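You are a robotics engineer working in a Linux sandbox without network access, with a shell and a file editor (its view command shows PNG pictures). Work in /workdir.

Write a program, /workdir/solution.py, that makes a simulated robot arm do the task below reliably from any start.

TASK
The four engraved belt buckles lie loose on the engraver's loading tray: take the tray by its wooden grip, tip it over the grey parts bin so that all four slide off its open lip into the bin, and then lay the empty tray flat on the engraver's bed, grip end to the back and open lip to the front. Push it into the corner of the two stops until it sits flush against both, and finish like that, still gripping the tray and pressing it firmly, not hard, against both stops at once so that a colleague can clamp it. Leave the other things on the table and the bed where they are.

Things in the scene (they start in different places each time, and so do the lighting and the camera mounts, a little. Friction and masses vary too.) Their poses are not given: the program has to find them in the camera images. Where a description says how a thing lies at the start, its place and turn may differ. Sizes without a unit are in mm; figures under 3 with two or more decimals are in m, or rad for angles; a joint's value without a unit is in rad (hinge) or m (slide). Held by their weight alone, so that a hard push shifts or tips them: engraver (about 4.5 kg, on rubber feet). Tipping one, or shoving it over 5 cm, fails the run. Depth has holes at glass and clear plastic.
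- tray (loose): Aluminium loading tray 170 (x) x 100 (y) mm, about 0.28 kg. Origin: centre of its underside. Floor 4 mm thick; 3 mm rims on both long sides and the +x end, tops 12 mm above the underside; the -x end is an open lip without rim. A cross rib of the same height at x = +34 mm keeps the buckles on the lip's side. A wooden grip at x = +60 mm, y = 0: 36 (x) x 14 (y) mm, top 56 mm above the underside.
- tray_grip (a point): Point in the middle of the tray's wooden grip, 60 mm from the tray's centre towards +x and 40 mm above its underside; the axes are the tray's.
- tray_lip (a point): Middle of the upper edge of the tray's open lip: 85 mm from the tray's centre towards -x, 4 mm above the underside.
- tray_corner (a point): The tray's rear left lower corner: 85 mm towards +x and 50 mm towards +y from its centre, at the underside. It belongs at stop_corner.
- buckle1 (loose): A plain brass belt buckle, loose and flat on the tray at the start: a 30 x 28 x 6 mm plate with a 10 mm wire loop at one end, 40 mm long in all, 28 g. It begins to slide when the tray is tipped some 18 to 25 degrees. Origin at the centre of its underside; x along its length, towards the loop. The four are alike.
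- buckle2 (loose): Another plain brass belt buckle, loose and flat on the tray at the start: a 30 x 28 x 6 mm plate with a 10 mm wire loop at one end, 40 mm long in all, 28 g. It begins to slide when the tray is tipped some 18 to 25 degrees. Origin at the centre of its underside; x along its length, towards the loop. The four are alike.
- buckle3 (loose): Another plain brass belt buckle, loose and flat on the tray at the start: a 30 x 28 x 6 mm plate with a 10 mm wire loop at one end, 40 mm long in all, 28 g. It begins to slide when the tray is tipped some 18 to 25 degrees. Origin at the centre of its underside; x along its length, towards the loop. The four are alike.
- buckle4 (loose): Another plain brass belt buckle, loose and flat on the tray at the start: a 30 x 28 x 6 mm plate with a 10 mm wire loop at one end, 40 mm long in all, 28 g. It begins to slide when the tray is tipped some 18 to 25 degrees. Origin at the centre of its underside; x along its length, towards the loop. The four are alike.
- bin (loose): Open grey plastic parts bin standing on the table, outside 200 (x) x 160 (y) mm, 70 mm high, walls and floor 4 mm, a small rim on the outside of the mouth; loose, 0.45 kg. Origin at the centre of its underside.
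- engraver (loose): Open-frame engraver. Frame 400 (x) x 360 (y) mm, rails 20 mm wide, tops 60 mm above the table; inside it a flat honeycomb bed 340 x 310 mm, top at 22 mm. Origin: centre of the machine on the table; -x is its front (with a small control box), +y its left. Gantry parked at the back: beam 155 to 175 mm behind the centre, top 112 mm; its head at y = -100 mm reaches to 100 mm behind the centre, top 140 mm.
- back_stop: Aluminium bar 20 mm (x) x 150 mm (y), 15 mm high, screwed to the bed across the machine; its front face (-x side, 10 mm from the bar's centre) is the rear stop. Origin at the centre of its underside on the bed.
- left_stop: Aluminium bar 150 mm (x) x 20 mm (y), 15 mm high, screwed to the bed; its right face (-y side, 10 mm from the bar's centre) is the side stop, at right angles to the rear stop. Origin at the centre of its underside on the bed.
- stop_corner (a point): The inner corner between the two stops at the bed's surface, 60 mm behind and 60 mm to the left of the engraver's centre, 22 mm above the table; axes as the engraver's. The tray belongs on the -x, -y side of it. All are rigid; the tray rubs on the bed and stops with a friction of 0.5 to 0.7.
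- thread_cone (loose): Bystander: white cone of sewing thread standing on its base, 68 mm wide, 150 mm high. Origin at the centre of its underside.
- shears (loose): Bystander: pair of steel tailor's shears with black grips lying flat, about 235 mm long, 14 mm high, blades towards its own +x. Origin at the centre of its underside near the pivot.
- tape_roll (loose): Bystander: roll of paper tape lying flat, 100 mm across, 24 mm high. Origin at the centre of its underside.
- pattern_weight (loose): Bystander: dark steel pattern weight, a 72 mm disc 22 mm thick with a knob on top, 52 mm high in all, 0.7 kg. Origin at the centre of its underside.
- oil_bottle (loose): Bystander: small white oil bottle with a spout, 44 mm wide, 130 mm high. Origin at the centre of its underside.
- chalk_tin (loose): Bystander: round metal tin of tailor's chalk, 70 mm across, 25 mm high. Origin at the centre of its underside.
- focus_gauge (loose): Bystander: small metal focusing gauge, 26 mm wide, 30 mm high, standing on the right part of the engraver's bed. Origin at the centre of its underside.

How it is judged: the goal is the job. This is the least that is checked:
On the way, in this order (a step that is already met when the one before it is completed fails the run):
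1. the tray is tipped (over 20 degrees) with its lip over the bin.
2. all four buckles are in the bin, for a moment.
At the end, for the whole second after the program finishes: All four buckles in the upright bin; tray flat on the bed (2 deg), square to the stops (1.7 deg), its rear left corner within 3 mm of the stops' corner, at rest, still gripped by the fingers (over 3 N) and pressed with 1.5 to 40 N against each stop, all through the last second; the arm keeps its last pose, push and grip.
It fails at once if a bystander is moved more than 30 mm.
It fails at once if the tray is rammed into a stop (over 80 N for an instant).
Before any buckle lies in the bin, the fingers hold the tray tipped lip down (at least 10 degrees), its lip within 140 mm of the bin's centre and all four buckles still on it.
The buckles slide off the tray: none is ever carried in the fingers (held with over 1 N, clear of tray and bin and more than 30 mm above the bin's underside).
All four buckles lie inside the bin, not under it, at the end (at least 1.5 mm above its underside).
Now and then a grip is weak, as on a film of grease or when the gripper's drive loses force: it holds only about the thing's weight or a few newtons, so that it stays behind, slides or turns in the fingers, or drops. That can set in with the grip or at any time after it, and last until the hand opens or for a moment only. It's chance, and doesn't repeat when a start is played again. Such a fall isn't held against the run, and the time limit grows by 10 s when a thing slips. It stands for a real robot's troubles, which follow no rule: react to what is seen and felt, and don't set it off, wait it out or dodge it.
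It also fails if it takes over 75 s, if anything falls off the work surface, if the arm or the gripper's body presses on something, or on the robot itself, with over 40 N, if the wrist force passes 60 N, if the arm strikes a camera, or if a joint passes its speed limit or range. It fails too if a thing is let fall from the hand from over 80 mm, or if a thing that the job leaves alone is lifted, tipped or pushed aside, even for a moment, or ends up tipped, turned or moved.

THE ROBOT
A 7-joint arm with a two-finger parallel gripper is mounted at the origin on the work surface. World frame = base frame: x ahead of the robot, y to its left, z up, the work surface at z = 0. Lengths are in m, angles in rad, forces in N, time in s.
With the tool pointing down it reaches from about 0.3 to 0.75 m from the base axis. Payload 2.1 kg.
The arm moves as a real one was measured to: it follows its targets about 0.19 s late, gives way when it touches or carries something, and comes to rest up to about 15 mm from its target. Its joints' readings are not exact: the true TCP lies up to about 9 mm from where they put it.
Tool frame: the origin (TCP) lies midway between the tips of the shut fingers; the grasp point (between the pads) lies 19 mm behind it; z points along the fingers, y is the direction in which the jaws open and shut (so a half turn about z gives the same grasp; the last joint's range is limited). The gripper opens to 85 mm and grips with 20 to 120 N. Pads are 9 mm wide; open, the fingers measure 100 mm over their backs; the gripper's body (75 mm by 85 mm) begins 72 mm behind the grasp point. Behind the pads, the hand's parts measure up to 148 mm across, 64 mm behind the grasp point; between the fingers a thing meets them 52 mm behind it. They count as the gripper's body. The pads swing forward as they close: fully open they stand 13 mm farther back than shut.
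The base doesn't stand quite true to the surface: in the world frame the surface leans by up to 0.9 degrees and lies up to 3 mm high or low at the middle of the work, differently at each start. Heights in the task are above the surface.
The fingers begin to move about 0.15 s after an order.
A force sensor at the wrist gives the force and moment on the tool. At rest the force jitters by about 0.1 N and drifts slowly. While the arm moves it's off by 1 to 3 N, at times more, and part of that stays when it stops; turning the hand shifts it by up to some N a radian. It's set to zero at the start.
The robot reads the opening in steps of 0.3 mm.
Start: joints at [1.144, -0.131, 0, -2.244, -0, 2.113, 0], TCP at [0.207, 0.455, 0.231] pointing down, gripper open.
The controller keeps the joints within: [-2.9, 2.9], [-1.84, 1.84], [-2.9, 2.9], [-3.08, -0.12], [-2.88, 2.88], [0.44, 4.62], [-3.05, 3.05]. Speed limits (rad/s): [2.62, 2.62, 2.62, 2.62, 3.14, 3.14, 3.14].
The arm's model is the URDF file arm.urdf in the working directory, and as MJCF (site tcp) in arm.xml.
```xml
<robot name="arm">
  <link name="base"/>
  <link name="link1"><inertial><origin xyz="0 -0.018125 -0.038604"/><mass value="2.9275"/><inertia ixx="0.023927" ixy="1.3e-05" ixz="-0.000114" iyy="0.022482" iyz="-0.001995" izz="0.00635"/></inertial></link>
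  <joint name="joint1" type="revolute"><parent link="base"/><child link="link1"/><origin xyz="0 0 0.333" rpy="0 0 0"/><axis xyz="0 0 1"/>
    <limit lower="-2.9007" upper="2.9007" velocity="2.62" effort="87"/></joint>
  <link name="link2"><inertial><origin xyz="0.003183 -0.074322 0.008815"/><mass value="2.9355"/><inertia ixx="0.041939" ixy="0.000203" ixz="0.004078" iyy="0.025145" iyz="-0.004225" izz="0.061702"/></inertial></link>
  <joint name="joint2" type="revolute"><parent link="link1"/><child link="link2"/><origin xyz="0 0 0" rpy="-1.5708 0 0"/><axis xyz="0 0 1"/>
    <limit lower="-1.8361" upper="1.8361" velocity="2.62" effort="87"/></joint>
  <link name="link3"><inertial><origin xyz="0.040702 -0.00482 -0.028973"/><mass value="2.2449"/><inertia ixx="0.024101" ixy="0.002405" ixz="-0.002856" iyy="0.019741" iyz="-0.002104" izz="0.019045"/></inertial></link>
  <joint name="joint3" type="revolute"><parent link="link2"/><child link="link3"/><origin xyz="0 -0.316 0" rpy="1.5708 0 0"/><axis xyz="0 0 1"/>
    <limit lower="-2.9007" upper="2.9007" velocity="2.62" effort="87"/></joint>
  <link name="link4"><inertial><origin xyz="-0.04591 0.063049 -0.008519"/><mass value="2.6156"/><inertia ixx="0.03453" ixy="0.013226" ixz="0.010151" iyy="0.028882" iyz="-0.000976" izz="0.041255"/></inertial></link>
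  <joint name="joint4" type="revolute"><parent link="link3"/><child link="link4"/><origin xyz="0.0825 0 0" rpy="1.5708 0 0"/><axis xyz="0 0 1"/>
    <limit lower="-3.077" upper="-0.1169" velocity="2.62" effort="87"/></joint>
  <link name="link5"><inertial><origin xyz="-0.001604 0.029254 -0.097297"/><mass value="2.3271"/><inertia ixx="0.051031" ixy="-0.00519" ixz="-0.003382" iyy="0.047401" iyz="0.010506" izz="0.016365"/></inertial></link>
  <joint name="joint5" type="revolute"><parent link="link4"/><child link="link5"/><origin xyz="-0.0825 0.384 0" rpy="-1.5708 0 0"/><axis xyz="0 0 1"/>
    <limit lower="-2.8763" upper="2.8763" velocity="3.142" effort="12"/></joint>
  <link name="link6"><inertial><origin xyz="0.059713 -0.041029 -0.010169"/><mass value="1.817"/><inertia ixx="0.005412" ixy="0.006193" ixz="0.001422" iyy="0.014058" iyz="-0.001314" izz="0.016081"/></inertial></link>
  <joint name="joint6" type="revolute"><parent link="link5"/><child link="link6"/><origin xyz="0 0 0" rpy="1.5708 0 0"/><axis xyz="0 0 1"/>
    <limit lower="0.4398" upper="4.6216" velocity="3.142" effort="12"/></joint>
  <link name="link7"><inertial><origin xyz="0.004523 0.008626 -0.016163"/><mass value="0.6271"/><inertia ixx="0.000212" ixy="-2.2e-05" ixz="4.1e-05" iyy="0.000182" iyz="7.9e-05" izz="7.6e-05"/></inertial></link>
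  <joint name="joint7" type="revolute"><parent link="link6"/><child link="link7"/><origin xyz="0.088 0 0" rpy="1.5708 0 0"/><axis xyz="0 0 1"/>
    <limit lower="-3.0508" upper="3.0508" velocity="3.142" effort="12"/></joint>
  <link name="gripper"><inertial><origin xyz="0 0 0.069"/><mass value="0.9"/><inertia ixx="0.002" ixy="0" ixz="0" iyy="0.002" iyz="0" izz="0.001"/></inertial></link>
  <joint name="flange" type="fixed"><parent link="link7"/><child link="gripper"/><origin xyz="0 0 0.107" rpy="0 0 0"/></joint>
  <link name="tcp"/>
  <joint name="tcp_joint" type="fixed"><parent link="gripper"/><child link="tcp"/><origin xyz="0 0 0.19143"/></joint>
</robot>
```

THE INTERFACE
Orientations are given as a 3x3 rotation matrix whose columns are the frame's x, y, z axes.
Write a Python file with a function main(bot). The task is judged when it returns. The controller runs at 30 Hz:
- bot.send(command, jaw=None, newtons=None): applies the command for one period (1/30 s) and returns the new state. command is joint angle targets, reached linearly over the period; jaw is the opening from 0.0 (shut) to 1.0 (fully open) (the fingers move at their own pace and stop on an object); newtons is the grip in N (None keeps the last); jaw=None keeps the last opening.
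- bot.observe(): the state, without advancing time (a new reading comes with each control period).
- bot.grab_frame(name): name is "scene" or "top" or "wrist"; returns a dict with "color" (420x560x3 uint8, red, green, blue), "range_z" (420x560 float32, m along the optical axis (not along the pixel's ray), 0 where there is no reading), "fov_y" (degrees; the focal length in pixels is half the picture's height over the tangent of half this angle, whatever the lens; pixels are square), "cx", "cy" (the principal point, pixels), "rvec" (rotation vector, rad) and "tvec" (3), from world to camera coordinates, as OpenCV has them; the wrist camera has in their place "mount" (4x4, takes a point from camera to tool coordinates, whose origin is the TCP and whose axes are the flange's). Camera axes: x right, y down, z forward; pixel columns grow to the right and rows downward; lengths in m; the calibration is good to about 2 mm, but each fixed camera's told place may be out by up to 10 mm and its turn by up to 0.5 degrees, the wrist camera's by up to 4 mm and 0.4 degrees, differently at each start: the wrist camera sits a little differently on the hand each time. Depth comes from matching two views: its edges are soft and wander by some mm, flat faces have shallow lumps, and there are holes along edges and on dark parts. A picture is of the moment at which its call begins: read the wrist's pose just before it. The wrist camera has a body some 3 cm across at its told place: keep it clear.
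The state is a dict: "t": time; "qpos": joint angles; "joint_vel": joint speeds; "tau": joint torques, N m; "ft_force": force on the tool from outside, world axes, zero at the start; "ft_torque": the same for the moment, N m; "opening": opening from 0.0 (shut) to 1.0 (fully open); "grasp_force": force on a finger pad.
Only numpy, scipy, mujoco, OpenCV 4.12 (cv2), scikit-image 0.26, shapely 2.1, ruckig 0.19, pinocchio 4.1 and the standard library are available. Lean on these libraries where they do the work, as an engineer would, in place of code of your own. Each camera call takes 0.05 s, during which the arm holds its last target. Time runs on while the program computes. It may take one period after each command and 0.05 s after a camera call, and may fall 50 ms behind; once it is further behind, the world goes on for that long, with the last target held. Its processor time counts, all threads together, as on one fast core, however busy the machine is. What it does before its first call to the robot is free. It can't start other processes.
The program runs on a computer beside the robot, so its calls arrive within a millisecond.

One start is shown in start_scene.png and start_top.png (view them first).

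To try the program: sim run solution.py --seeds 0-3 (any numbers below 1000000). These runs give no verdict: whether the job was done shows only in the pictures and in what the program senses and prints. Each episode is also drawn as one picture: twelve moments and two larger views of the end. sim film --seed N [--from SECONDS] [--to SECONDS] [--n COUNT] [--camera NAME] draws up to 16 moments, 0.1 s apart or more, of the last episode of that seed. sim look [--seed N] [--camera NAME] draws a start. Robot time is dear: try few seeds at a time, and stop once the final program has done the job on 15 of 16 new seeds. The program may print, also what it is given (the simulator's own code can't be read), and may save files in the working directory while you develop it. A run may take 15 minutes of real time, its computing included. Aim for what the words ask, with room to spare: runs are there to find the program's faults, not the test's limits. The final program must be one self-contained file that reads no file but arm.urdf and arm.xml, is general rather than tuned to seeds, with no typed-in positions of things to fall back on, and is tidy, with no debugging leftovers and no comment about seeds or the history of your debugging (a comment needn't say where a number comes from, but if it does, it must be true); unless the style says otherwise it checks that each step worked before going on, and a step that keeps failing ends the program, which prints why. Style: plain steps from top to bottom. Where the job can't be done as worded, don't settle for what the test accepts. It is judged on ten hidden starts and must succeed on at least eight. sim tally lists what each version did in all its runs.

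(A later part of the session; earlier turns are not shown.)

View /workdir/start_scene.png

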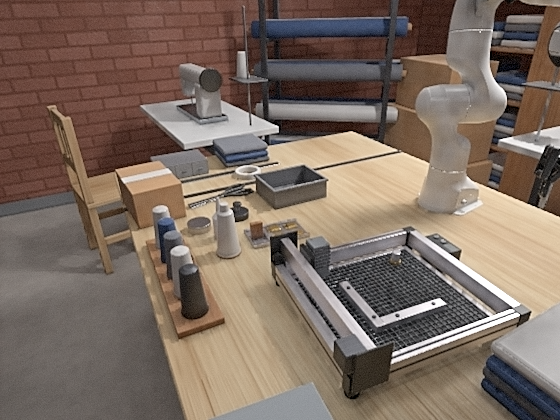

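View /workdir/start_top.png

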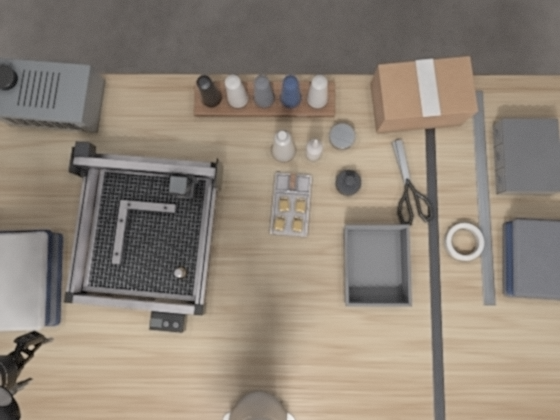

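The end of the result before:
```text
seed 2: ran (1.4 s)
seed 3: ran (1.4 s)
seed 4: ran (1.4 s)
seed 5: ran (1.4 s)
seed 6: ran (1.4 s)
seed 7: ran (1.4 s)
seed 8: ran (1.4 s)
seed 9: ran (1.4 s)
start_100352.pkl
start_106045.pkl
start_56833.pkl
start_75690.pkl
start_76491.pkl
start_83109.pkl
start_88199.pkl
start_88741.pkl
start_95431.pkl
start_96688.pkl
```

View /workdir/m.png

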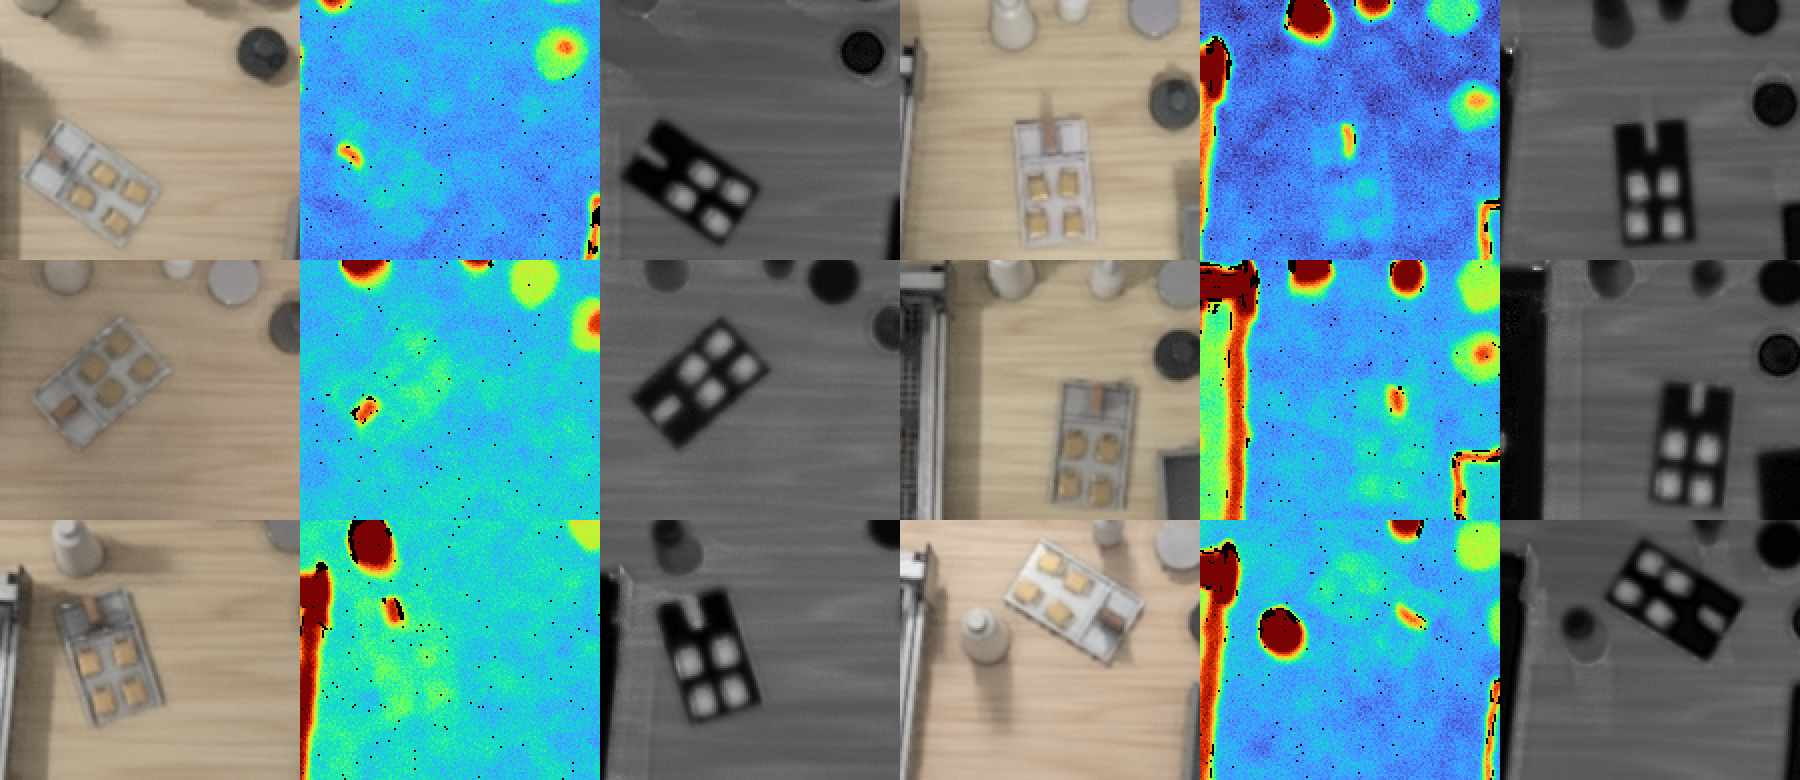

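```bash
cd /workdir; cat > base.py <<'E'
import cv2, mujoco, numpy as np
from scipy import ndimage
from scipy.spatial.transform import Rotation as Rot
cv2.setNumThreads(1)
DT=1/30
def pose(p=(0,0,0),yaw=0.,pitch=0.,roll=0.):
    T=np.eye(4);T[:3,:3]=Rot.from_euler('ZYX',[yaw,pitch,roll]).as_matrix();T[:3,3]=p;return T
def apply(T,p): return np.asarray(p)@T[:3,:3].T+T[:3,3]
inv=np.linalg.inv
def yaw_of(T): return np.arctan2(T[1,0],T[0,0])
class View:
    def __init__(s,f,tool=None):
        s.color=f['color'];z=f['range_z'];h,w=z.shape
        s.F=h/2/np.tan(np.radians(f['fov_y'])/2);s.c=np.array([f['cx'],f['cy']])
        if tool is None:
            T=np.eye(4);T[:3,:3]=cv2.Rodrigues(np.asarray(f['rvec']))[0];T[:3,3]=f['tvec'];s.T=inv(T)
        else: s.T=tool@f['mount']
        u,v=np.meshgrid(np.arange(w),np.arange(h))
        s.P=apply(s.T,np.dstack([(u-s.c[0])/s.F*z,(v-s.c[1])/s.F*z,z]));s.ok=z>0
    def px(s,p):
        c=apply(inv(s.T),p);return c[...,:2]/c[...,2:]*s.F+s.c
    def sample(s,img,p):
        uv=s.px(p).astype('f4');return cv2.remap(img,uv[...,0],uv[...,1],cv2.INTER_LINEAR)
def fit_plane(P,tols):
    A=np.c_[P[:,:2],np.ones(len(P))];c=np.array([0,0,np.median(P[:,2])])
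    for t in tols:
        k=abs(A@c-P[:,2])<t;c=np.linalg.lstsq(A[k],P[k,2],rcond=None)[0]
    return c
CELL=.004;X0,Y0=.08,-.68;NX,NY=190,340
GX,GY=np.meshgrid(X0+CELL*np.arange(NX),Y0+CELL*np.arange(NY),indexing='ij')
def maps(v):
    P=v.P[v.ok];k=(abs(P[:,2])<.03)&(P[:,0]>.1)&(P[:,0]<.75)&(abs(P[:,1])<.6)
    c=fit_plane(P[k][::7],(.015,.008,.005,.004))
    h=P[:,2]-P[:,:2]@c[:2]-c[2]
    ij=np.round((P[:,:2]-(X0,Y0))/CELL).astype(int);k=((ij>=0)&(ij<(NX,NY))).all(1)
    H=np.full((NX,NY),-1,'f4');np.maximum.at(H,tuple(ij[k].T),h[k])
    idx=ndimage.distance_transform_edt(H==-1,return_distances=False,return_indices=True);H=H[tuple(idx)].clip(0)
    col=v.sample(v.color,np.dstack([GX,GY,GX*c[0]+GY*c[1]+c[2]+.006]))
    return c,H,col
def box(x,y,hx,hy,cx=0,cy=0): return (abs(x-cx)<hx)&(abs(y-cy)<hy)
def match(layers,templ,reach,yaws):
    n=int(reach/CELL);a,b=np.meshgrid(*[CELL*np.arange(-n,n+1)]*2,indexing='ij')
    layers=[cv2.copyMakeBorder(l.astype('f4'),n,n,n,n,0) for l in layers]
    best=(-9,)
    for w in yaws:
        x,y=a*np.cos(w)+b*np.sin(w),b*np.cos(w)-a*np.sin(w)
        S=sum(cv2.matchTemplate(l,(p/p.sum()-m/m.sum()).astype('f4'),cv2.TM_CCORR) for l,(p,m) in zip(layers,templ(x,y)))/len(layers)
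        i=np.unravel_index(S.argmax(),S.shape)
        if S[i]>best[0]: best=(S[i],GX[i],GY[i],w)
    return best
def find(layers,templ,reach,span):
    b=match(layers,templ,reach,np.radians(np.arange(*span,6)))
    return match(layers,templ,reach,b[3]+np.radians(np.arange(-4,4.1,1)))
def bin_t(x,y): return [(box(x,y,.104,.084)&~box(x,y,.092,.072),(box(x,y,.085,.065)&~box(x,y,.06,.04))|(box(x,y,.125,.105)&~box(x,y,.112,.092)))]
def stop_t(x,y):
    L=lambda m:box(x,y,.01+m,.075+m,.01,-.055)|box(x,y,.075+m,.01+m,-.075,.01)
    return [(L(0),L(.025)&~L(.005))]
def tray_t(x,y):
    g=box(x,y,.018,.007,.06)
    return [(box(x,y,.085,.05)&~box(x,y,.073,.038),box(x,y,.1,.065)&~box(x,y,.087,.052)),(g,box(x,y,.085,.05)&~box(x,y,.028,.017,.06))]
def survey(v):
    c,H,col=maps(v)
    hsv=cv2.cvtColor(col,cv2.COLOR_RGB2HSV).astype('f4')
    b=find([(H>.04)&(H<.09)],bin_t,.165,(-90,90))
    rel=H-cv2.morphologyEx(cv2.blur(H,(3,3)),cv2.MORPH_OPEN,np.ones((11,11)))
    t=find([(hsv[...,1]<35)&(H<.025),(rel>.025)&(H<.07)],tray_t,.12,(-180,180))
    G=v.sample(v.color,np.dstack([GX,GY,GX*c[0]+GY*c[1]+c[2]+.037])).astype('f4').mean(2)
    s=find([np.clip(G/np.median(G[H<.005]),0,1.0)*((H>.015)&(H<.046))],stop_t,.185,(-42,43))
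    return c,H,col,b,t,s
class Arm:
    def __init__(s,bot):
        s.m=mujoco.MjModel.from_xml_path('arm.xml');s.d=mujoco.MjData(s.m);s.bot=bot
        s.J=np.zeros((6,7))
        if bot: s.s=bot.observe();s.q=s.s['qpos'].copy();s.log=[]
    def fk(s,q):
        s.d.qpos[:]=q;mujoco.mj_kinematics(s.m,s.d);T=np.eye(4);T[:3,:3]=s.d.site_xmat[0].reshape(3,3);T[:3,3]=s.d.site_xpos[0];return T
    def jac(s):
        mujoco.mj_comPos(s.m,s.d);mujoco.mj_jacSite(s.m,s.d,s.J[:3],s.J[3:],0);return s.J
    def ik(s,T,q,n=3):
        q=q.copy()
        for _ in range(n):
            C=s.fk(q);e=np.r_[T[:3,3]-C[:3,3],cv2.Rodrigues(T[:3,:3]@C[:3,:3].T)[0].ravel()]
            J=s.jac();q+=J.T@np.linalg.solve(J@J.T+1e-5*np.eye(6),e)
        return q
    def send(s,q,**k):
        s.q=q;s.s=s.bot.send(q,**k);s.log.append((q.copy(),s.s))
E
cat > t1.py <<'E'
from base import *
import pickle,glob,time
o=[]
for p in sorted(glob.glob('data/start*')):
    v=View(pickle.load(open(p,'rb'))['top']);t0=time.time()
    c,H,col,b,t,s=survey(v);print(np.round(c,4),np.round(b,3),np.round(t,3),np.round(s,3),round(time.time()-t0,2))
    im=v.color[...,::-1].copy()
    for r,pts,z in((b,[(.1,.08),(-.1,.08),(-.1,-.08),(.1,-.08)],.07),(t,[(-.085,.05),(.085,.05),(.085,-.05),(-.085,-.05)],.006),(s,[(-.15,0),(0,0),(0,-.13)],.037)):
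        T=pose((r[1],r[2],c@(r[1],r[2],1)+z),r[3]);cv2.polylines(im,[v.px(apply(T,[(*a,0) for a in pts])).round().astype('i4')],False,(0,0,255))
    o.append(im[100:350,40:440])
cv2.imwrite('m.png',np.vstack([np.hstack(o[i:i+3]) for i in(0,3,6)]))
E
python t1.py
```

View /workdir/m.png

```text
[ 0.0127 -0.0026 -0.008 ] [ 0.702  0.34  -0.356 -0.122] [ 0.863  0.476 -0.004  0.977] [0.593 0.516 0.368 0.   ] 0.53
[-0.0077 -0.0028  0.0093] [ 0.772  0.32  -0.396  0.017] [ 0.858  0.592 -0.02   2.339] [ 0.581  0.412 -0.336  0.   ] 0.49
[0.0035 0.0125 0.0068] [ 0.826  0.304 -0.34  -0.157] [0.849 0.556 0.004 0.314] [ 0.492  0.54   0.364 -0.07 ] 0.45
[-0.0092 -0.0013 -0.0013] [ 0.8    0.368 -0.348  0.052] [ 0.888  0.508 -0.092  0.07 ] [ 0.507  0.584  0.34  -0.105] 0.33
[-0.0081 -0.0071  0.0051] [ 0.727  0.404 -0.296  0.087] [ 0.777  0.512 -0.124 -0.105] [0.532 0.612 0.316 0.   ] 0.3
[ 0.014   0.0108 -0.0064] [ 0.783  0.42  -0.328 -0.087] [ 0.902  0.648 -0.092 -2.094] [ 0.586  0.568  0.352 -0.052] 0.51
[-0.0032  0.0078  0.0122] [ 0.763  0.308 -0.296 -0.087] [ 0.813  0.536 -0.092 -1.344] [ 0.489  0.64   0.472 -0.122] 0.51
[ 0.0004  0.0124 -0.0074] [ 0.695  0.32  -0.3   -0.035] [ 0.776  0.616 -0.104 -2.793] [ 0.524  0.632  0.336 -0.017] 0.51
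[-0.005  -0.0034  0.0041] [ 0.724  0.408 -0.328 -0.087] [ 0.838  0.536 -0.088 -2.286] [0.543 0.524 0.392 0.052] 0.45
[-0.0131  0.0057  0.0044] [ 0.813  0.408 -0.352  0.07 ] [ 0.827  0.528 -0.108 -1.152] [0.489 0.54  0.504 0.   ] 0.37
```

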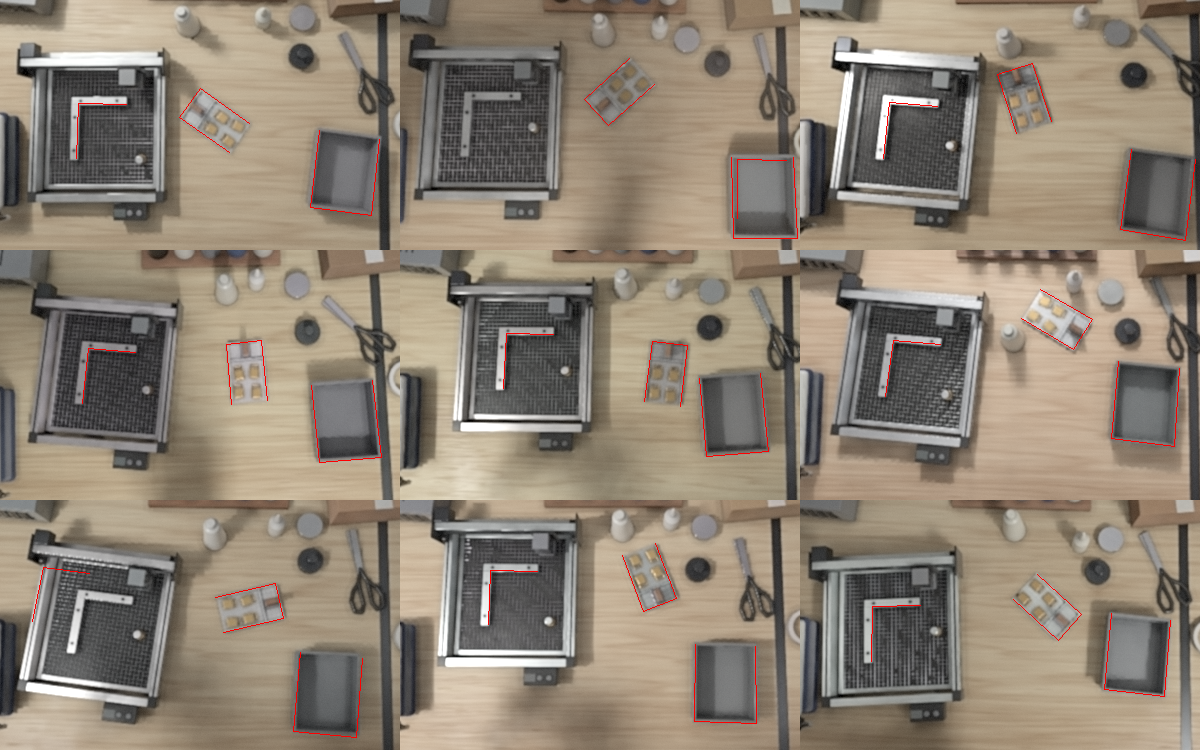

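```bash
cd /workdir; python - <<'E'
s=open('base.py').read()
s=s.replace("def tray_t","""def eng_t(x,y):
    ring=box(x,y,.2,.18)&~box(x,y,.18,.16)
    return [(ring,(box(x,y,.225,.205)&~box(x,y,.207,.187))|(box(x,y,.173,.153)&~box(x,y,.15,.13))),(box(x,y,.01,.18,.165)|box(x,y,.03,.02,.13,-.1),box(x,y,.14,.18,-.06))]
def tray_t""")
s=s.replace("s=find([np.clip(G/np.median(G[H<.005]),0,1.0)*((H>.015)&(H<.046))],stop_t,.185,(-42,43))","s=find([H>.045,H>.085],eng_t,.3,(-42,43));s=(s[0],*apply(pose((s[1],s[2],0),s[3]),(.06,.06,0))[:2],s[3])")
open('base.py','w').write(s)
E
python t1.py
cat > exp1.body <<'E'
import pickle
DOWN=pose(roll=np.pi)
def main(bot):
    a=Arm(bot);fr=[]
    v=View(bot.grab_frame('top'));c,H,col,b,t,s=survey(v)
    def move(T,dur,**k):
        A=a.fk(a.q);r=Rot.from_matrix(T[:3,:3]@A[:3,:3].T).as_rotvec();n=int(dur*30)
        for i in range(1,n+1):
            u=i/n;u=u**3*(10-15*u+6*u*u);C=np.eye(4);C[:3,3]=A[:3,3]+u*(T[:3,3]-A[:3,3]);C[:3,:3]=Rot.from_rotvec(u*r).as_matrix()@A[:3,:3]
            a.send(a.ik(C,a.q),**k)
    def wait(d,**k):
        for i in range(int(d*30)): a.send(a.q,**k)
    def snap(n):
        s_=bot.observe();fr.append((n,s_,a.fk(s_['qpos']),bot.grab_frame('wrist')))
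    S=pose((s[1],s[2],0),s[3]);Tr=pose((t[1],t[2],0),t[3])
    move(S@pose((-.025,-.03,.17))@DOWN,1.8);wait(.8);snap('stops')
    move(Tr@pose((.03,0,.19))@DOWN,2.2,jaw=.45);wait(.8);snap('tray')
    move(Tr@pose((.06,0,.09))@DOWN,1.2);wait(.8);snap('tray2')
    pickle.dump((fr,a.log,(c,b,t,s)),open(f'data/exp1_{int(t[1]*1000)}.pkl','wb'))
E
cat base.py exp1.body > exp1.py; sim run exp1.py --seeds 0-1
```

```bash
cd /workdir; python -c "import matplotlib; print(matplotlib.__version__)"; cat > v2.py <<'E'
from base import *
import pickle,glob
np.set_printoptions(precision=4,suppress=True,linewidth=200)
a=Arm(None);rows=[]
for p in sorted(glob.glob('data/exp1*')):
    fr,log,_=pickle.load(open(p,'rb'))
    r=[];r2=[]
    for n,s,T,f in fr:
        v=View(f,T);r.append(v.color[...,::-1])
        im=cv2.applyColorMap(np.clip((v.P[...,2]+.01)/.075*255,0,255).astype('u1'),cv2.COLORMAP_TURBO);im[~v.ok]=0;r2.append(im)
    rows+=[np.hstack(r),np.hstack(r2)]
    for q,s in log[::6]:
        print(round(s['t'],2),q-s['qpos'],(a.fk(q)[:3,3]-a.fk(s['qpos'])[:3,3])*1e3,s['ft_force'].round(2),s['ft_torque'].round(2))
cv2.imwrite('m.png',np.vstack(rows))
E
python v2.py
```

View /workdir/m.png

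```text
[ 0.0127 -0.0026 -0.008 ] [ 0.702  0.34  -0.356 -0.122] [ 0.863  0.476 -0.004  0.977] [0.851 0.511 0.369 0.017] 0.4
[-0.0077 -0.0028  0.0093] [ 0.772  0.32  -0.396  0.017] [ 0.858  0.592 -0.02   2.339] [0.878 0.555 0.373 0.017] 0.4
[0.0035 0.0125 0.0068] [ 0.826  0.304 -0.34  -0.157] [0.849 0.556 0.004 0.314] [ 0.845  0.536  0.368 -0.07 ] 0.6
[-0.0092 -0.0013 -0.0013] [ 0.8    0.368 -0.348  0.052] [ 0.888  0.508 -0.092  0.07 ] [ 0.877  0.582  0.341 -0.105] 0.39
[-0.0081 -0.0071  0.0051] [ 0.727  0.404 -0.296  0.087] [ 0.777  0.512 -0.124 -0.105] [0.84  0.611 0.317 0.017] 0.38
[ 0.014   0.0108 -0.0064] [ 0.783  0.42  -0.328 -0.087] [ 0.902  0.648 -0.092 -2.094] [ 0.87   0.568  0.352 -0.07 ] 0.39
[-0.0032  0.0078  0.0122] [ 0.763  0.308 -0.296 -0.087] [ 0.813  0.536 -0.092 -1.344] [ 0.872  0.555  0.356 -0.122] 0.36
[ 0.0004  0.0124 -0.0074] [ 0.695  0.32  -0.3   -0.035] [ 0.776  0.616 -0.104 -2.793] [ 0.869  0.629  0.339 -0.017] 0.36
[-0.005  -0.0034  0.0041] [ 0.724  0.408 -0.328 -0.087] [ 0.838  0.536 -0.088 -2.286] [0.849 0.521 0.395 0.052] 0.42
[-0.0131  0.0057  0.0044] [ 0.813  0.408 -0.352  0.07 ] [ 0.827  0.528 -0.108 -1.152] [ 0.859  0.489  0.379 -0.017] 0.39
seed 0: ran (9.51 s, 0.41 s of it while the program computed)
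  peaks (forces smoothed over 0.04 s; joint_speed as a share of its limit): {'wrist_N': 1.05, 'joint_speed': 0.21}
seed 1: ran (9.51 s, 0.41 s of it while the program computed)
  peaks (forces smoothed over 0.04 s; joint_speed as a share of its limit): {'wrist_N': 1.14, 'joint_speed': 0.2}
seed 0 drawn, picture: /workdir/pics/film_12_0.png
seed 1 drawn, picture: /workdir/pics/film_12_1.png
2 run
```

```text
0.49 [-0.  0. -0. -0. -0.  0.  0.] [ 0.0142 -0.0033 -0.0036] [ 0.01 -0.11 -0.08] [-0.01 -0.    0.01]
0.69 [-0.0055  0.0017 -0.0042 -0.0011 -0.0006  0.0028  0.0113] [ 4.534  -1.8716 -1.0984] [-0.09  0.08 -0.07] [ 0.01  0.   -0.  ]
0.89 [-0.0247  0.0106 -0.0166 -0.0037 -0.0032  0.0143  0.0523] [19.6327 -7.8889 -5.7422] [-0.79  0.21  0.08] [0.02 0.05 0.01]
1.09 [-0.0433  0.0293 -0.0312 -0.0001 -0.0066  0.0348  0.0972] [ 36.9569 -12.9396 -11.8106] [-2.13  0.98  0.39] [0.04 0.05 0.01]
1.29 [-0.0521  0.0561 -0.0409  0.0222 -0.0063  0.0406  0.1341] [ 48.7676 -15.6738 -15.1031] [-0.88 -0.03  1.69] [ 0.05  0.01 -0.02]
1.49 [-0.0486  0.0866 -0.0426  0.0647  0.0034  0.0266  0.1496] [ 53.5259 -12.567  -13.6238] [-0.91  0.41  0.3 ] [ 0.02 -0.01  0.  ]
1.69 [-0.0368  0.101  -0.0362  0.0903  0.0221  0.0132  0.1361] [ 48.4944  -6.1968 -12.1363] [-1.19 -0.8  -0.47] [ 0.02 -0.04  0.02]
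1.89 [-0.022   0.0884 -0.0237  0.0858  0.0388  0.005   0.0985] [34.6415  1.795  -9.311 ] [-1.01 -0.4   1.35] [ 0.03 -0.07 -0.01]
2.09 [-0.0078  0.0554 -0.0099  0.0588  0.0345  0.0028  0.0557] [18.5622  7.866  -4.2496] [-0.01 -0.2  -0.52] [ 0.04 -0.09  0.  ]
2.29 [ 0.0004  0.0248 -0.0012  0.0309  0.0266  0.0027  0.0225] [ 6.5765 10.0272  0.0394] [-0.13  0.09  0.38] [ 0.03 -0.07 -0.01]
2.49 [ 0.0008  0.0155 -0.0004  0.0212  0.0246  0.0027  0.0104] [3.8877 8.6477 0.9751] [-1.23  0.5  -0.01] [ 0.1  -0.03 -0.02]
2.69 [ 0.0008  0.0152 -0.0004  0.0199  0.0244  0.0027  0.008 ] [3.4492 8.2602 0.5212] [-1.23  0.02  0.  ] [ 0.07 -0.03 -0.  ]
2.89 [ 0.0008  0.0152 -0.0004  0.0198  0.0244  0.0027  0.0075] [3.4081 8.224  0.4727] [-1.29  0.02  0.03] [ 0.06 -0.04 -0.01]
3.14 [ 0.0008  0.0152 -0.0005  0.0197  0.0244  0.0027  0.0075] [3.4103 8.205  0.4708] [-1.24  0.04 -0.02] [ 0.06 -0.02 -0.01]
3.34 [-0.0022  0.0085 -0.0046  0.0111  0.0233  0.0047  0.0112] [4.1863 3.3121 0.6686] [-1.34  0.24 -0.39] [ 0.06 -0.04 -0.01]
3.54 [-0.0155 -0.0206 -0.0186 -0.0257  0.0179  0.0128  0.0219] [  5.5331 -15.85     1.4652] [-2.37  0.57 -0.75] [ 0.12 -0.01  0.  ]
3.74 [-0.0331 -0.0718 -0.0359 -0.0838  0.0048  0.025   0.0404] [  2.2965 -41.5404   4.4386] [-0.31  1.41  0.02] [ 0.18 -0.03 -0.01]
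3.94 [-0.0513 -0.1065 -0.0514 -0.1134 -0.0174  0.034   0.0612] [  0.7865 -61.2765   8.51  ] [-3.03  0.52 -3.45] [ 0.16 -0.06 -0.  ]
4.14 [-0.0663 -0.101  -0.0619 -0.0994 -0.041   0.0311  0.0759] [  0.8581 -73.0012   8.3414] [-0.47  1.74  0.99] [ 0.13 -0.1  -0.03]
4.34 [-0.0702 -0.0624 -0.0654 -0.0542 -0.0361  0.0225  0.0731] [  2.2729 -72.9116   6.6067] [-0.64 -0.13  1.46] [ 0.06 -0.11 -0.02]
4.54 [-0.0614 -0.0114 -0.0598 -0.0016 -0.0133  0.009   0.0594] [  4.6189 -64.6442   4.9837] [0.74 0.35 2.3 ] [ 0.   -0.21 -0.02]
4.74 [-0.0471  0.0388 -0.0451  0.051   0.0226 -0.0074  0.0392] [ 11.6748 -49.3606   5.5152] [-0.55  0.31 -0.13] [-0.03 -0.08 -0.01]
4.94 [-0.0313  0.0695 -0.0256  0.0724  0.0532 -0.0218  0.0192] [ 13.7073 -29.2316   1.1953] [-2.24 -0.2   0.57] [-0.07 -0.06 -0.03]
5.14 [-0.0141  0.0565 -0.0096  0.0583  0.0448 -0.0289  0.0135] [  9.7319 -10.8308  -0.2884] [-1.45 -0.25  0.6 ] [-0.05 -0.09 -0.02]
5.34 [-0.0033  0.0297 -0.002   0.0365  0.0305 -0.0272  0.0101] [5.5793 0.0169 1.2574] [-2.02  0.36 -0.04] [-0.01 -0.08 -0.02]
5.54 [-0.0026  0.0174 -0.0016  0.0273  0.0266 -0.0255  0.0059] [3.5278 1.2835 2.5333] [-1.42  1.23  0.27] [ 0.03 -0.09 -0.02]
5.74 [-0.0026  0.0154 -0.0016  0.0254  0.0263 -0.0246  0.0048] [3.1606 1.4362 2.6143] [-2.02  1.13  0.04] [ 0.03 -0.05 -0.01]
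5.94 [-0.0027  0.0154 -0.0016  0.025   0.0263 -0.0242  0.0046] [3.0867 1.4439 2.4684] [-1.95  1.16  0.17] [ 0.04 -0.09 -0.04]
6.19 [-0.0027  0.0154 -0.0016  0.025   0.0263 -0.0242  0.0045] [3.0926 1.4376 2.4444] [-1.85  1.07 -0.01] [ 0.03 -0.08 -0.03]
6.39 [-0.0062  0.0273 -0.0013  0.0225  0.0358 -0.0127 -0.0048] [ 3.7642 -0.1234 -2.8401] [-2.03  1.09  0.25] [ 0.02 -0.06 -0.05]
6.59 [-0.0199  0.0646  0.0025  0.0155  0.0641  0.0283 -0.0404] [  7.0604  -6.2876 -18.8532] [-1.96  1.2   0.44] [ 0.03 -0.09 -0.04]
6.79 [-0.0381  0.0981  0.017   0.012   0.0907  0.0672 -0.0797] [ 10.4977 -11.3804 -33.3194] [-2.49  1.34 -0.21] [ 0.03 -0.08 -0.03]
6.99 [-0.0454  0.0947  0.0305  0.0163  0.0886  0.0638 -0.0792] [  9.9269 -10.2865 -33.1044] [-1.81  0.88  0.  ] [ 0.01 -0.09 -0.03]
7.19 [-0.0339  0.058   0.0247  0.0215  0.0626  0.0363 -0.0572] [ 10.13    -6.3005 -17.4596] [-2.17  1.57 -0.88] [ 0.02 -0.1  -0.01]
7.39 [-0.0194  0.0198  0.0137  0.0216  0.0371  0.0112 -0.0358] [10.8661 -2.0634 -1.165 ] [-2.1   0.36 -0.63] [ 0.04 -0.11 -0.03]
7.59 [-0.0165  0.0105  0.0118  0.0171  0.0316  0.0081 -0.0315] [ 9.6464 -0.9195  1.2467] [-2.19  1.08 -0.03] [ 0.03 -0.1  -0.02]
7.79 [-0.0163  0.0105  0.0118  0.014   0.0313  0.0081 -0.0315] [ 7.9914 -0.6834  0.0019] [-1.85  0.88  0.35] [ 0.03 -0.1  -0.05]
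7.99 [-0.0163  0.0105  0.0118  0.0138  0.0313  0.0081 -0.0315] [ 7.8912 -0.6494 -0.0784] [-1.66  1.13  0.21] [ 0.02 -0.11 -0.01]
0.49 [-0.  0. -0.  0. -0.  0.  0.] [ 0.015  -0.0067 -0.0026] [-0.02  0.07 -0.03] [ 0.   -0.01  0.01]
0.69 [-0.0066  0.0021 -0.0053 -0.0006 -0.0008  0.0027  0.0112] [ 5.6367 -2.2303 -1.0953] [-0.33  0.11  0.04] [0.01 0.01 0.01]
0.89 [-0.0295  0.0137 -0.0213 -0.0002 -0.004   0.014   0.0518] [24.3991 -9.261  -5.7195] [-1.2  -0.12 -0.51] [0.03 0.07 0.01]
1.09 [-0.0515  0.0402 -0.0398  0.0135 -0.0073  0.0322  0.0969] [ 46.2383 -14.9264 -11.4383] [-1.08  0.51  0.29] [ 0.04  0.08 -0.01]
1.29 [-0.0609  0.0818 -0.0515  0.0573 -0.0031  0.0292  0.1346] [ 61.8669 -17.012  -13.6727] [-1.5  -0.39  0.04] [ 0.03  0.01 -0.01]
1.49 [-0.0561  0.1227 -0.0527  0.1101  0.0176  0.0134  0.1494] [ 67.2409 -13.9967 -14.1471] [1.16 0.68 0.31] [ 0.02 -0.04 -0.  ]
1.69 [-0.0436  0.1394 -0.0432  0.1386  0.0499 -0.0027  0.1336] [ 59.7926  -6.6126 -14.1047] [ 1.46 -1.46 -0.72] [-0.01 -0.08  0.  ]
1.89 [-0.0277  0.1202 -0.0275  0.1298  0.0545 -0.0143  0.1011] [ 43.9422   0.9548 -10.7555] [ 3.19 -1.32  0.31] [-0.02 -0.13 -0.03]
2.09 [-0.0104  0.0732 -0.0121  0.0886  0.0408 -0.0217  0.0593] [22.1058  6.8182 -4.4404] [ 2.14 -1.5  -0.25] [-0.01 -0.14 -0.02]
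2.29 [ 0.0008  0.0295 -0.0031  0.0456  0.0278 -0.0228  0.0246] [5.444  8.7459 1.1309] [ 2.19 -1.16  0.01] [ 0.   -0.14 -0.  ]
2.49 [ 0.0015  0.0159 -0.0024  0.0305  0.0248 -0.0228  0.0113] [1.2641 6.6989 2.376 ] [ 1.04 -1.26 -0.36] [ 0.02 -0.09 -0.02]
2.69 [ 0.0015  0.0154 -0.0024  0.0282  0.0245 -0.0228  0.0086] [0.513  6.1064 1.637 ] [ 1.29 -1.3  -0.12] [ 0.03 -0.08 -0.02]
2.89 [ 0.0015  0.0154 -0.0023  0.028   0.0245 -0.0228  0.0081] [0.4339 6.0485 1.5408] [ 1.4  -1.72 -0.1 ] [ 0.   -0.07 -0.03]
3.14 [ 0.0015  0.0153 -0.0024  0.028   0.0245 -0.0228  0.008 ] [0.4385 6.028  1.5384] [ 1.46 -1.4  -0.11] [ 0.01 -0.08  0.  ]
3.34 [-0.0003  0.0087 -0.0064  0.0187  0.0237 -0.0202  0.0133] [0.5903 1.4851 1.7307] [ 1.49 -1.57 -0.42] [ 0.01 -0.07 -0.03]
3.54 [-0.0089 -0.0203 -0.0199 -0.0212  0.02   -0.0093  0.0294] [ -0.3781 -16.2423   2.4218] [ 1.33 -0.95 -0.96] [ 0.05 -0.03 -0.03]
3.74 [-0.0211 -0.072  -0.035  -0.0853  0.0102  0.0091  0.0549] [ -6.4219 -39.3639   5.2535] [ 1.23 -0.99 -0.15] [ 0.13 -0.08 -0.01]
3.94 [-0.0338 -0.1103 -0.0486 -0.1237 -0.0079  0.0268  0.0831] [ -9.9234 -56.6027   9.2766] [ 0.92  0.12 -1.62] [ 0.09 -0.11 -0.02]
4.14 [-0.0468 -0.1129 -0.0567 -0.122  -0.0311  0.0369  0.1048] [-10.0688 -66.4568   8.6393] [ 1.63 -3.76 -0.89] [ 0.06 -0.14 -0.03]
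4.34 [-0.0544 -0.0868 -0.0579 -0.0879 -0.0407  0.0325  0.1104] [ -8.6734 -67.3216   6.7731] [ 0.7  -2.89 -0.87] [-0.03 -0.16 -0.01]
4.54 [-0.052  -0.0468 -0.0522 -0.0423 -0.0274  0.0228  0.0972] [ -5.2724 -59.1358   5.4563] [ 2.27 -1.4  -1.  ] [-0.08 -0.16 -0.03]
4.74 [-0.0411 -0.0126 -0.0396 -0.0071 -0.0089  0.0116  0.0761] [ -2.1138 -45.036    4.264 ] [ 1.35 -4.52  0.88] [-0.13 -0.16 -0.03]
4.94 [-0.0265  0.0112 -0.0235  0.0191  0.0112  0.0017  0.0511] [  3.7576 -27.1055   4.5429] [ 1.8  -3.61  0.93] [-0.16 -0.13 -0.01]
5.14 [-0.0114  0.0236 -0.0092  0.0286  0.0218 -0.0031  0.0292] [  7.7047 -10.5214   2.8224] [-1.14 -4.38 -1.88] [-0.16 -0.12 -0.04]
5.34 [-0.0023  0.0233 -0.0015  0.0243  0.0232 -0.0038  0.0145] [ 7.5557 -0.8534  0.7531] [ 0.48 -3.46  0.08] [-0.14 -0.13 -0.02]
5.54 [-0.0019  0.0191 -0.0011  0.0213  0.0232 -0.0038  0.0078] [6.8574 0.1154 1.1762] [ 0.53 -3.05  0.08] [-0.09 -0.13 -0.04]
5.74 [-0.0019  0.0164 -0.0011  0.0202  0.0232 -0.0038  0.0065] [6.6828 0.3844 1.7839] [ 0.67 -3.09  0.12] [-0.09 -0.12 -0.02]
5.94 [-0.0019  0.016  -0.0011  0.0198  0.0232 -0.0038  0.0062] [6.5613 0.4385 1.777 ] [ 0.57 -3.01 -0.08] [-0.1  -0.13 -0.01]
6.19 [-0.0019  0.0161 -0.0011  0.0197  0.0233 -0.0037  0.0062] [6.5189 0.4473 1.7124] [ 0.47 -3.05 -0.12] [-0.1  -0.13 -0.02]
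6.39 [-0.0055  0.0269 -0.001   0.016   0.0329  0.008  -0.0031] [ 6.9117 -1.1055 -3.5445] [ 0.47 -3.16  0.13] [-0.1  -0.14 -0.04]
6.59 [-0.0193  0.0609  0.0019  0.0046  0.0622  0.0486 -0.0391] [  8.6132  -7.1667 -19.7552] [ 0.06 -3.06  0.04] [-0.08 -0.12 -0.04]
6.79 [-0.0369  0.089   0.0148 -0.0044  0.089   0.0775 -0.0808] [  7.2875 -11.3872 -34.567 ] [ 0.42 -3.37  0.52] [-0.07 -0.15 -0.02]
6.99 [-0.045   0.0857  0.0293  0.0022  0.0884  0.0711 -0.0816] [  6.9205 -10.1301 -33.1801] [ 0.76 -3.4   0.66] [-0.1  -0.14 -0.03]
7.19 [-0.0328  0.0498  0.0245  0.0066  0.0628  0.0451 -0.059 ] [  6.9978  -5.4635 -18.3082] [ 0.44 -2.94  0.57] [-0.11 -0.17 -0.03]
7.39 [-0.0177  0.012   0.0137  0.0071  0.0368  0.0201 -0.0364] [ 7.6799 -0.8272 -2.4576] [ 0.22 -3.01  0.4 ] [-0.11 -0.16 -0.02]
7.59 [-0.0152  0.0041  0.0117  0.007   0.0312  0.0146 -0.0317] [7.7479 0.0268 0.8447] [ 0.69 -3.09  0.13] [-0.09 -0.17 -0.02]
7.79 [-0.0152  0.0041  0.0117  0.007   0.0308  0.0139 -0.0315] [7.5389 0.0692 0.7869] [ 0.65 -2.99 -0.04] [-0.08 -0.18 -0.02]
7.99 [-0.0152  0.0041  0.0117  0.007   0.0308  0.0139 -0.0315] [7.5226 0.0674 0.7839] [ 0.6  -3.1   0.01] [-0.09 -0.15 -0.02]
Traceback (most recent call last):
  File "<string>", line 1, in <module>
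    import matplotlib; print(matplotlib.__version__)
    ^^^^^^^^^^^^^^^^^
ModuleNotFoundError: No module named 'matplotlib'
```

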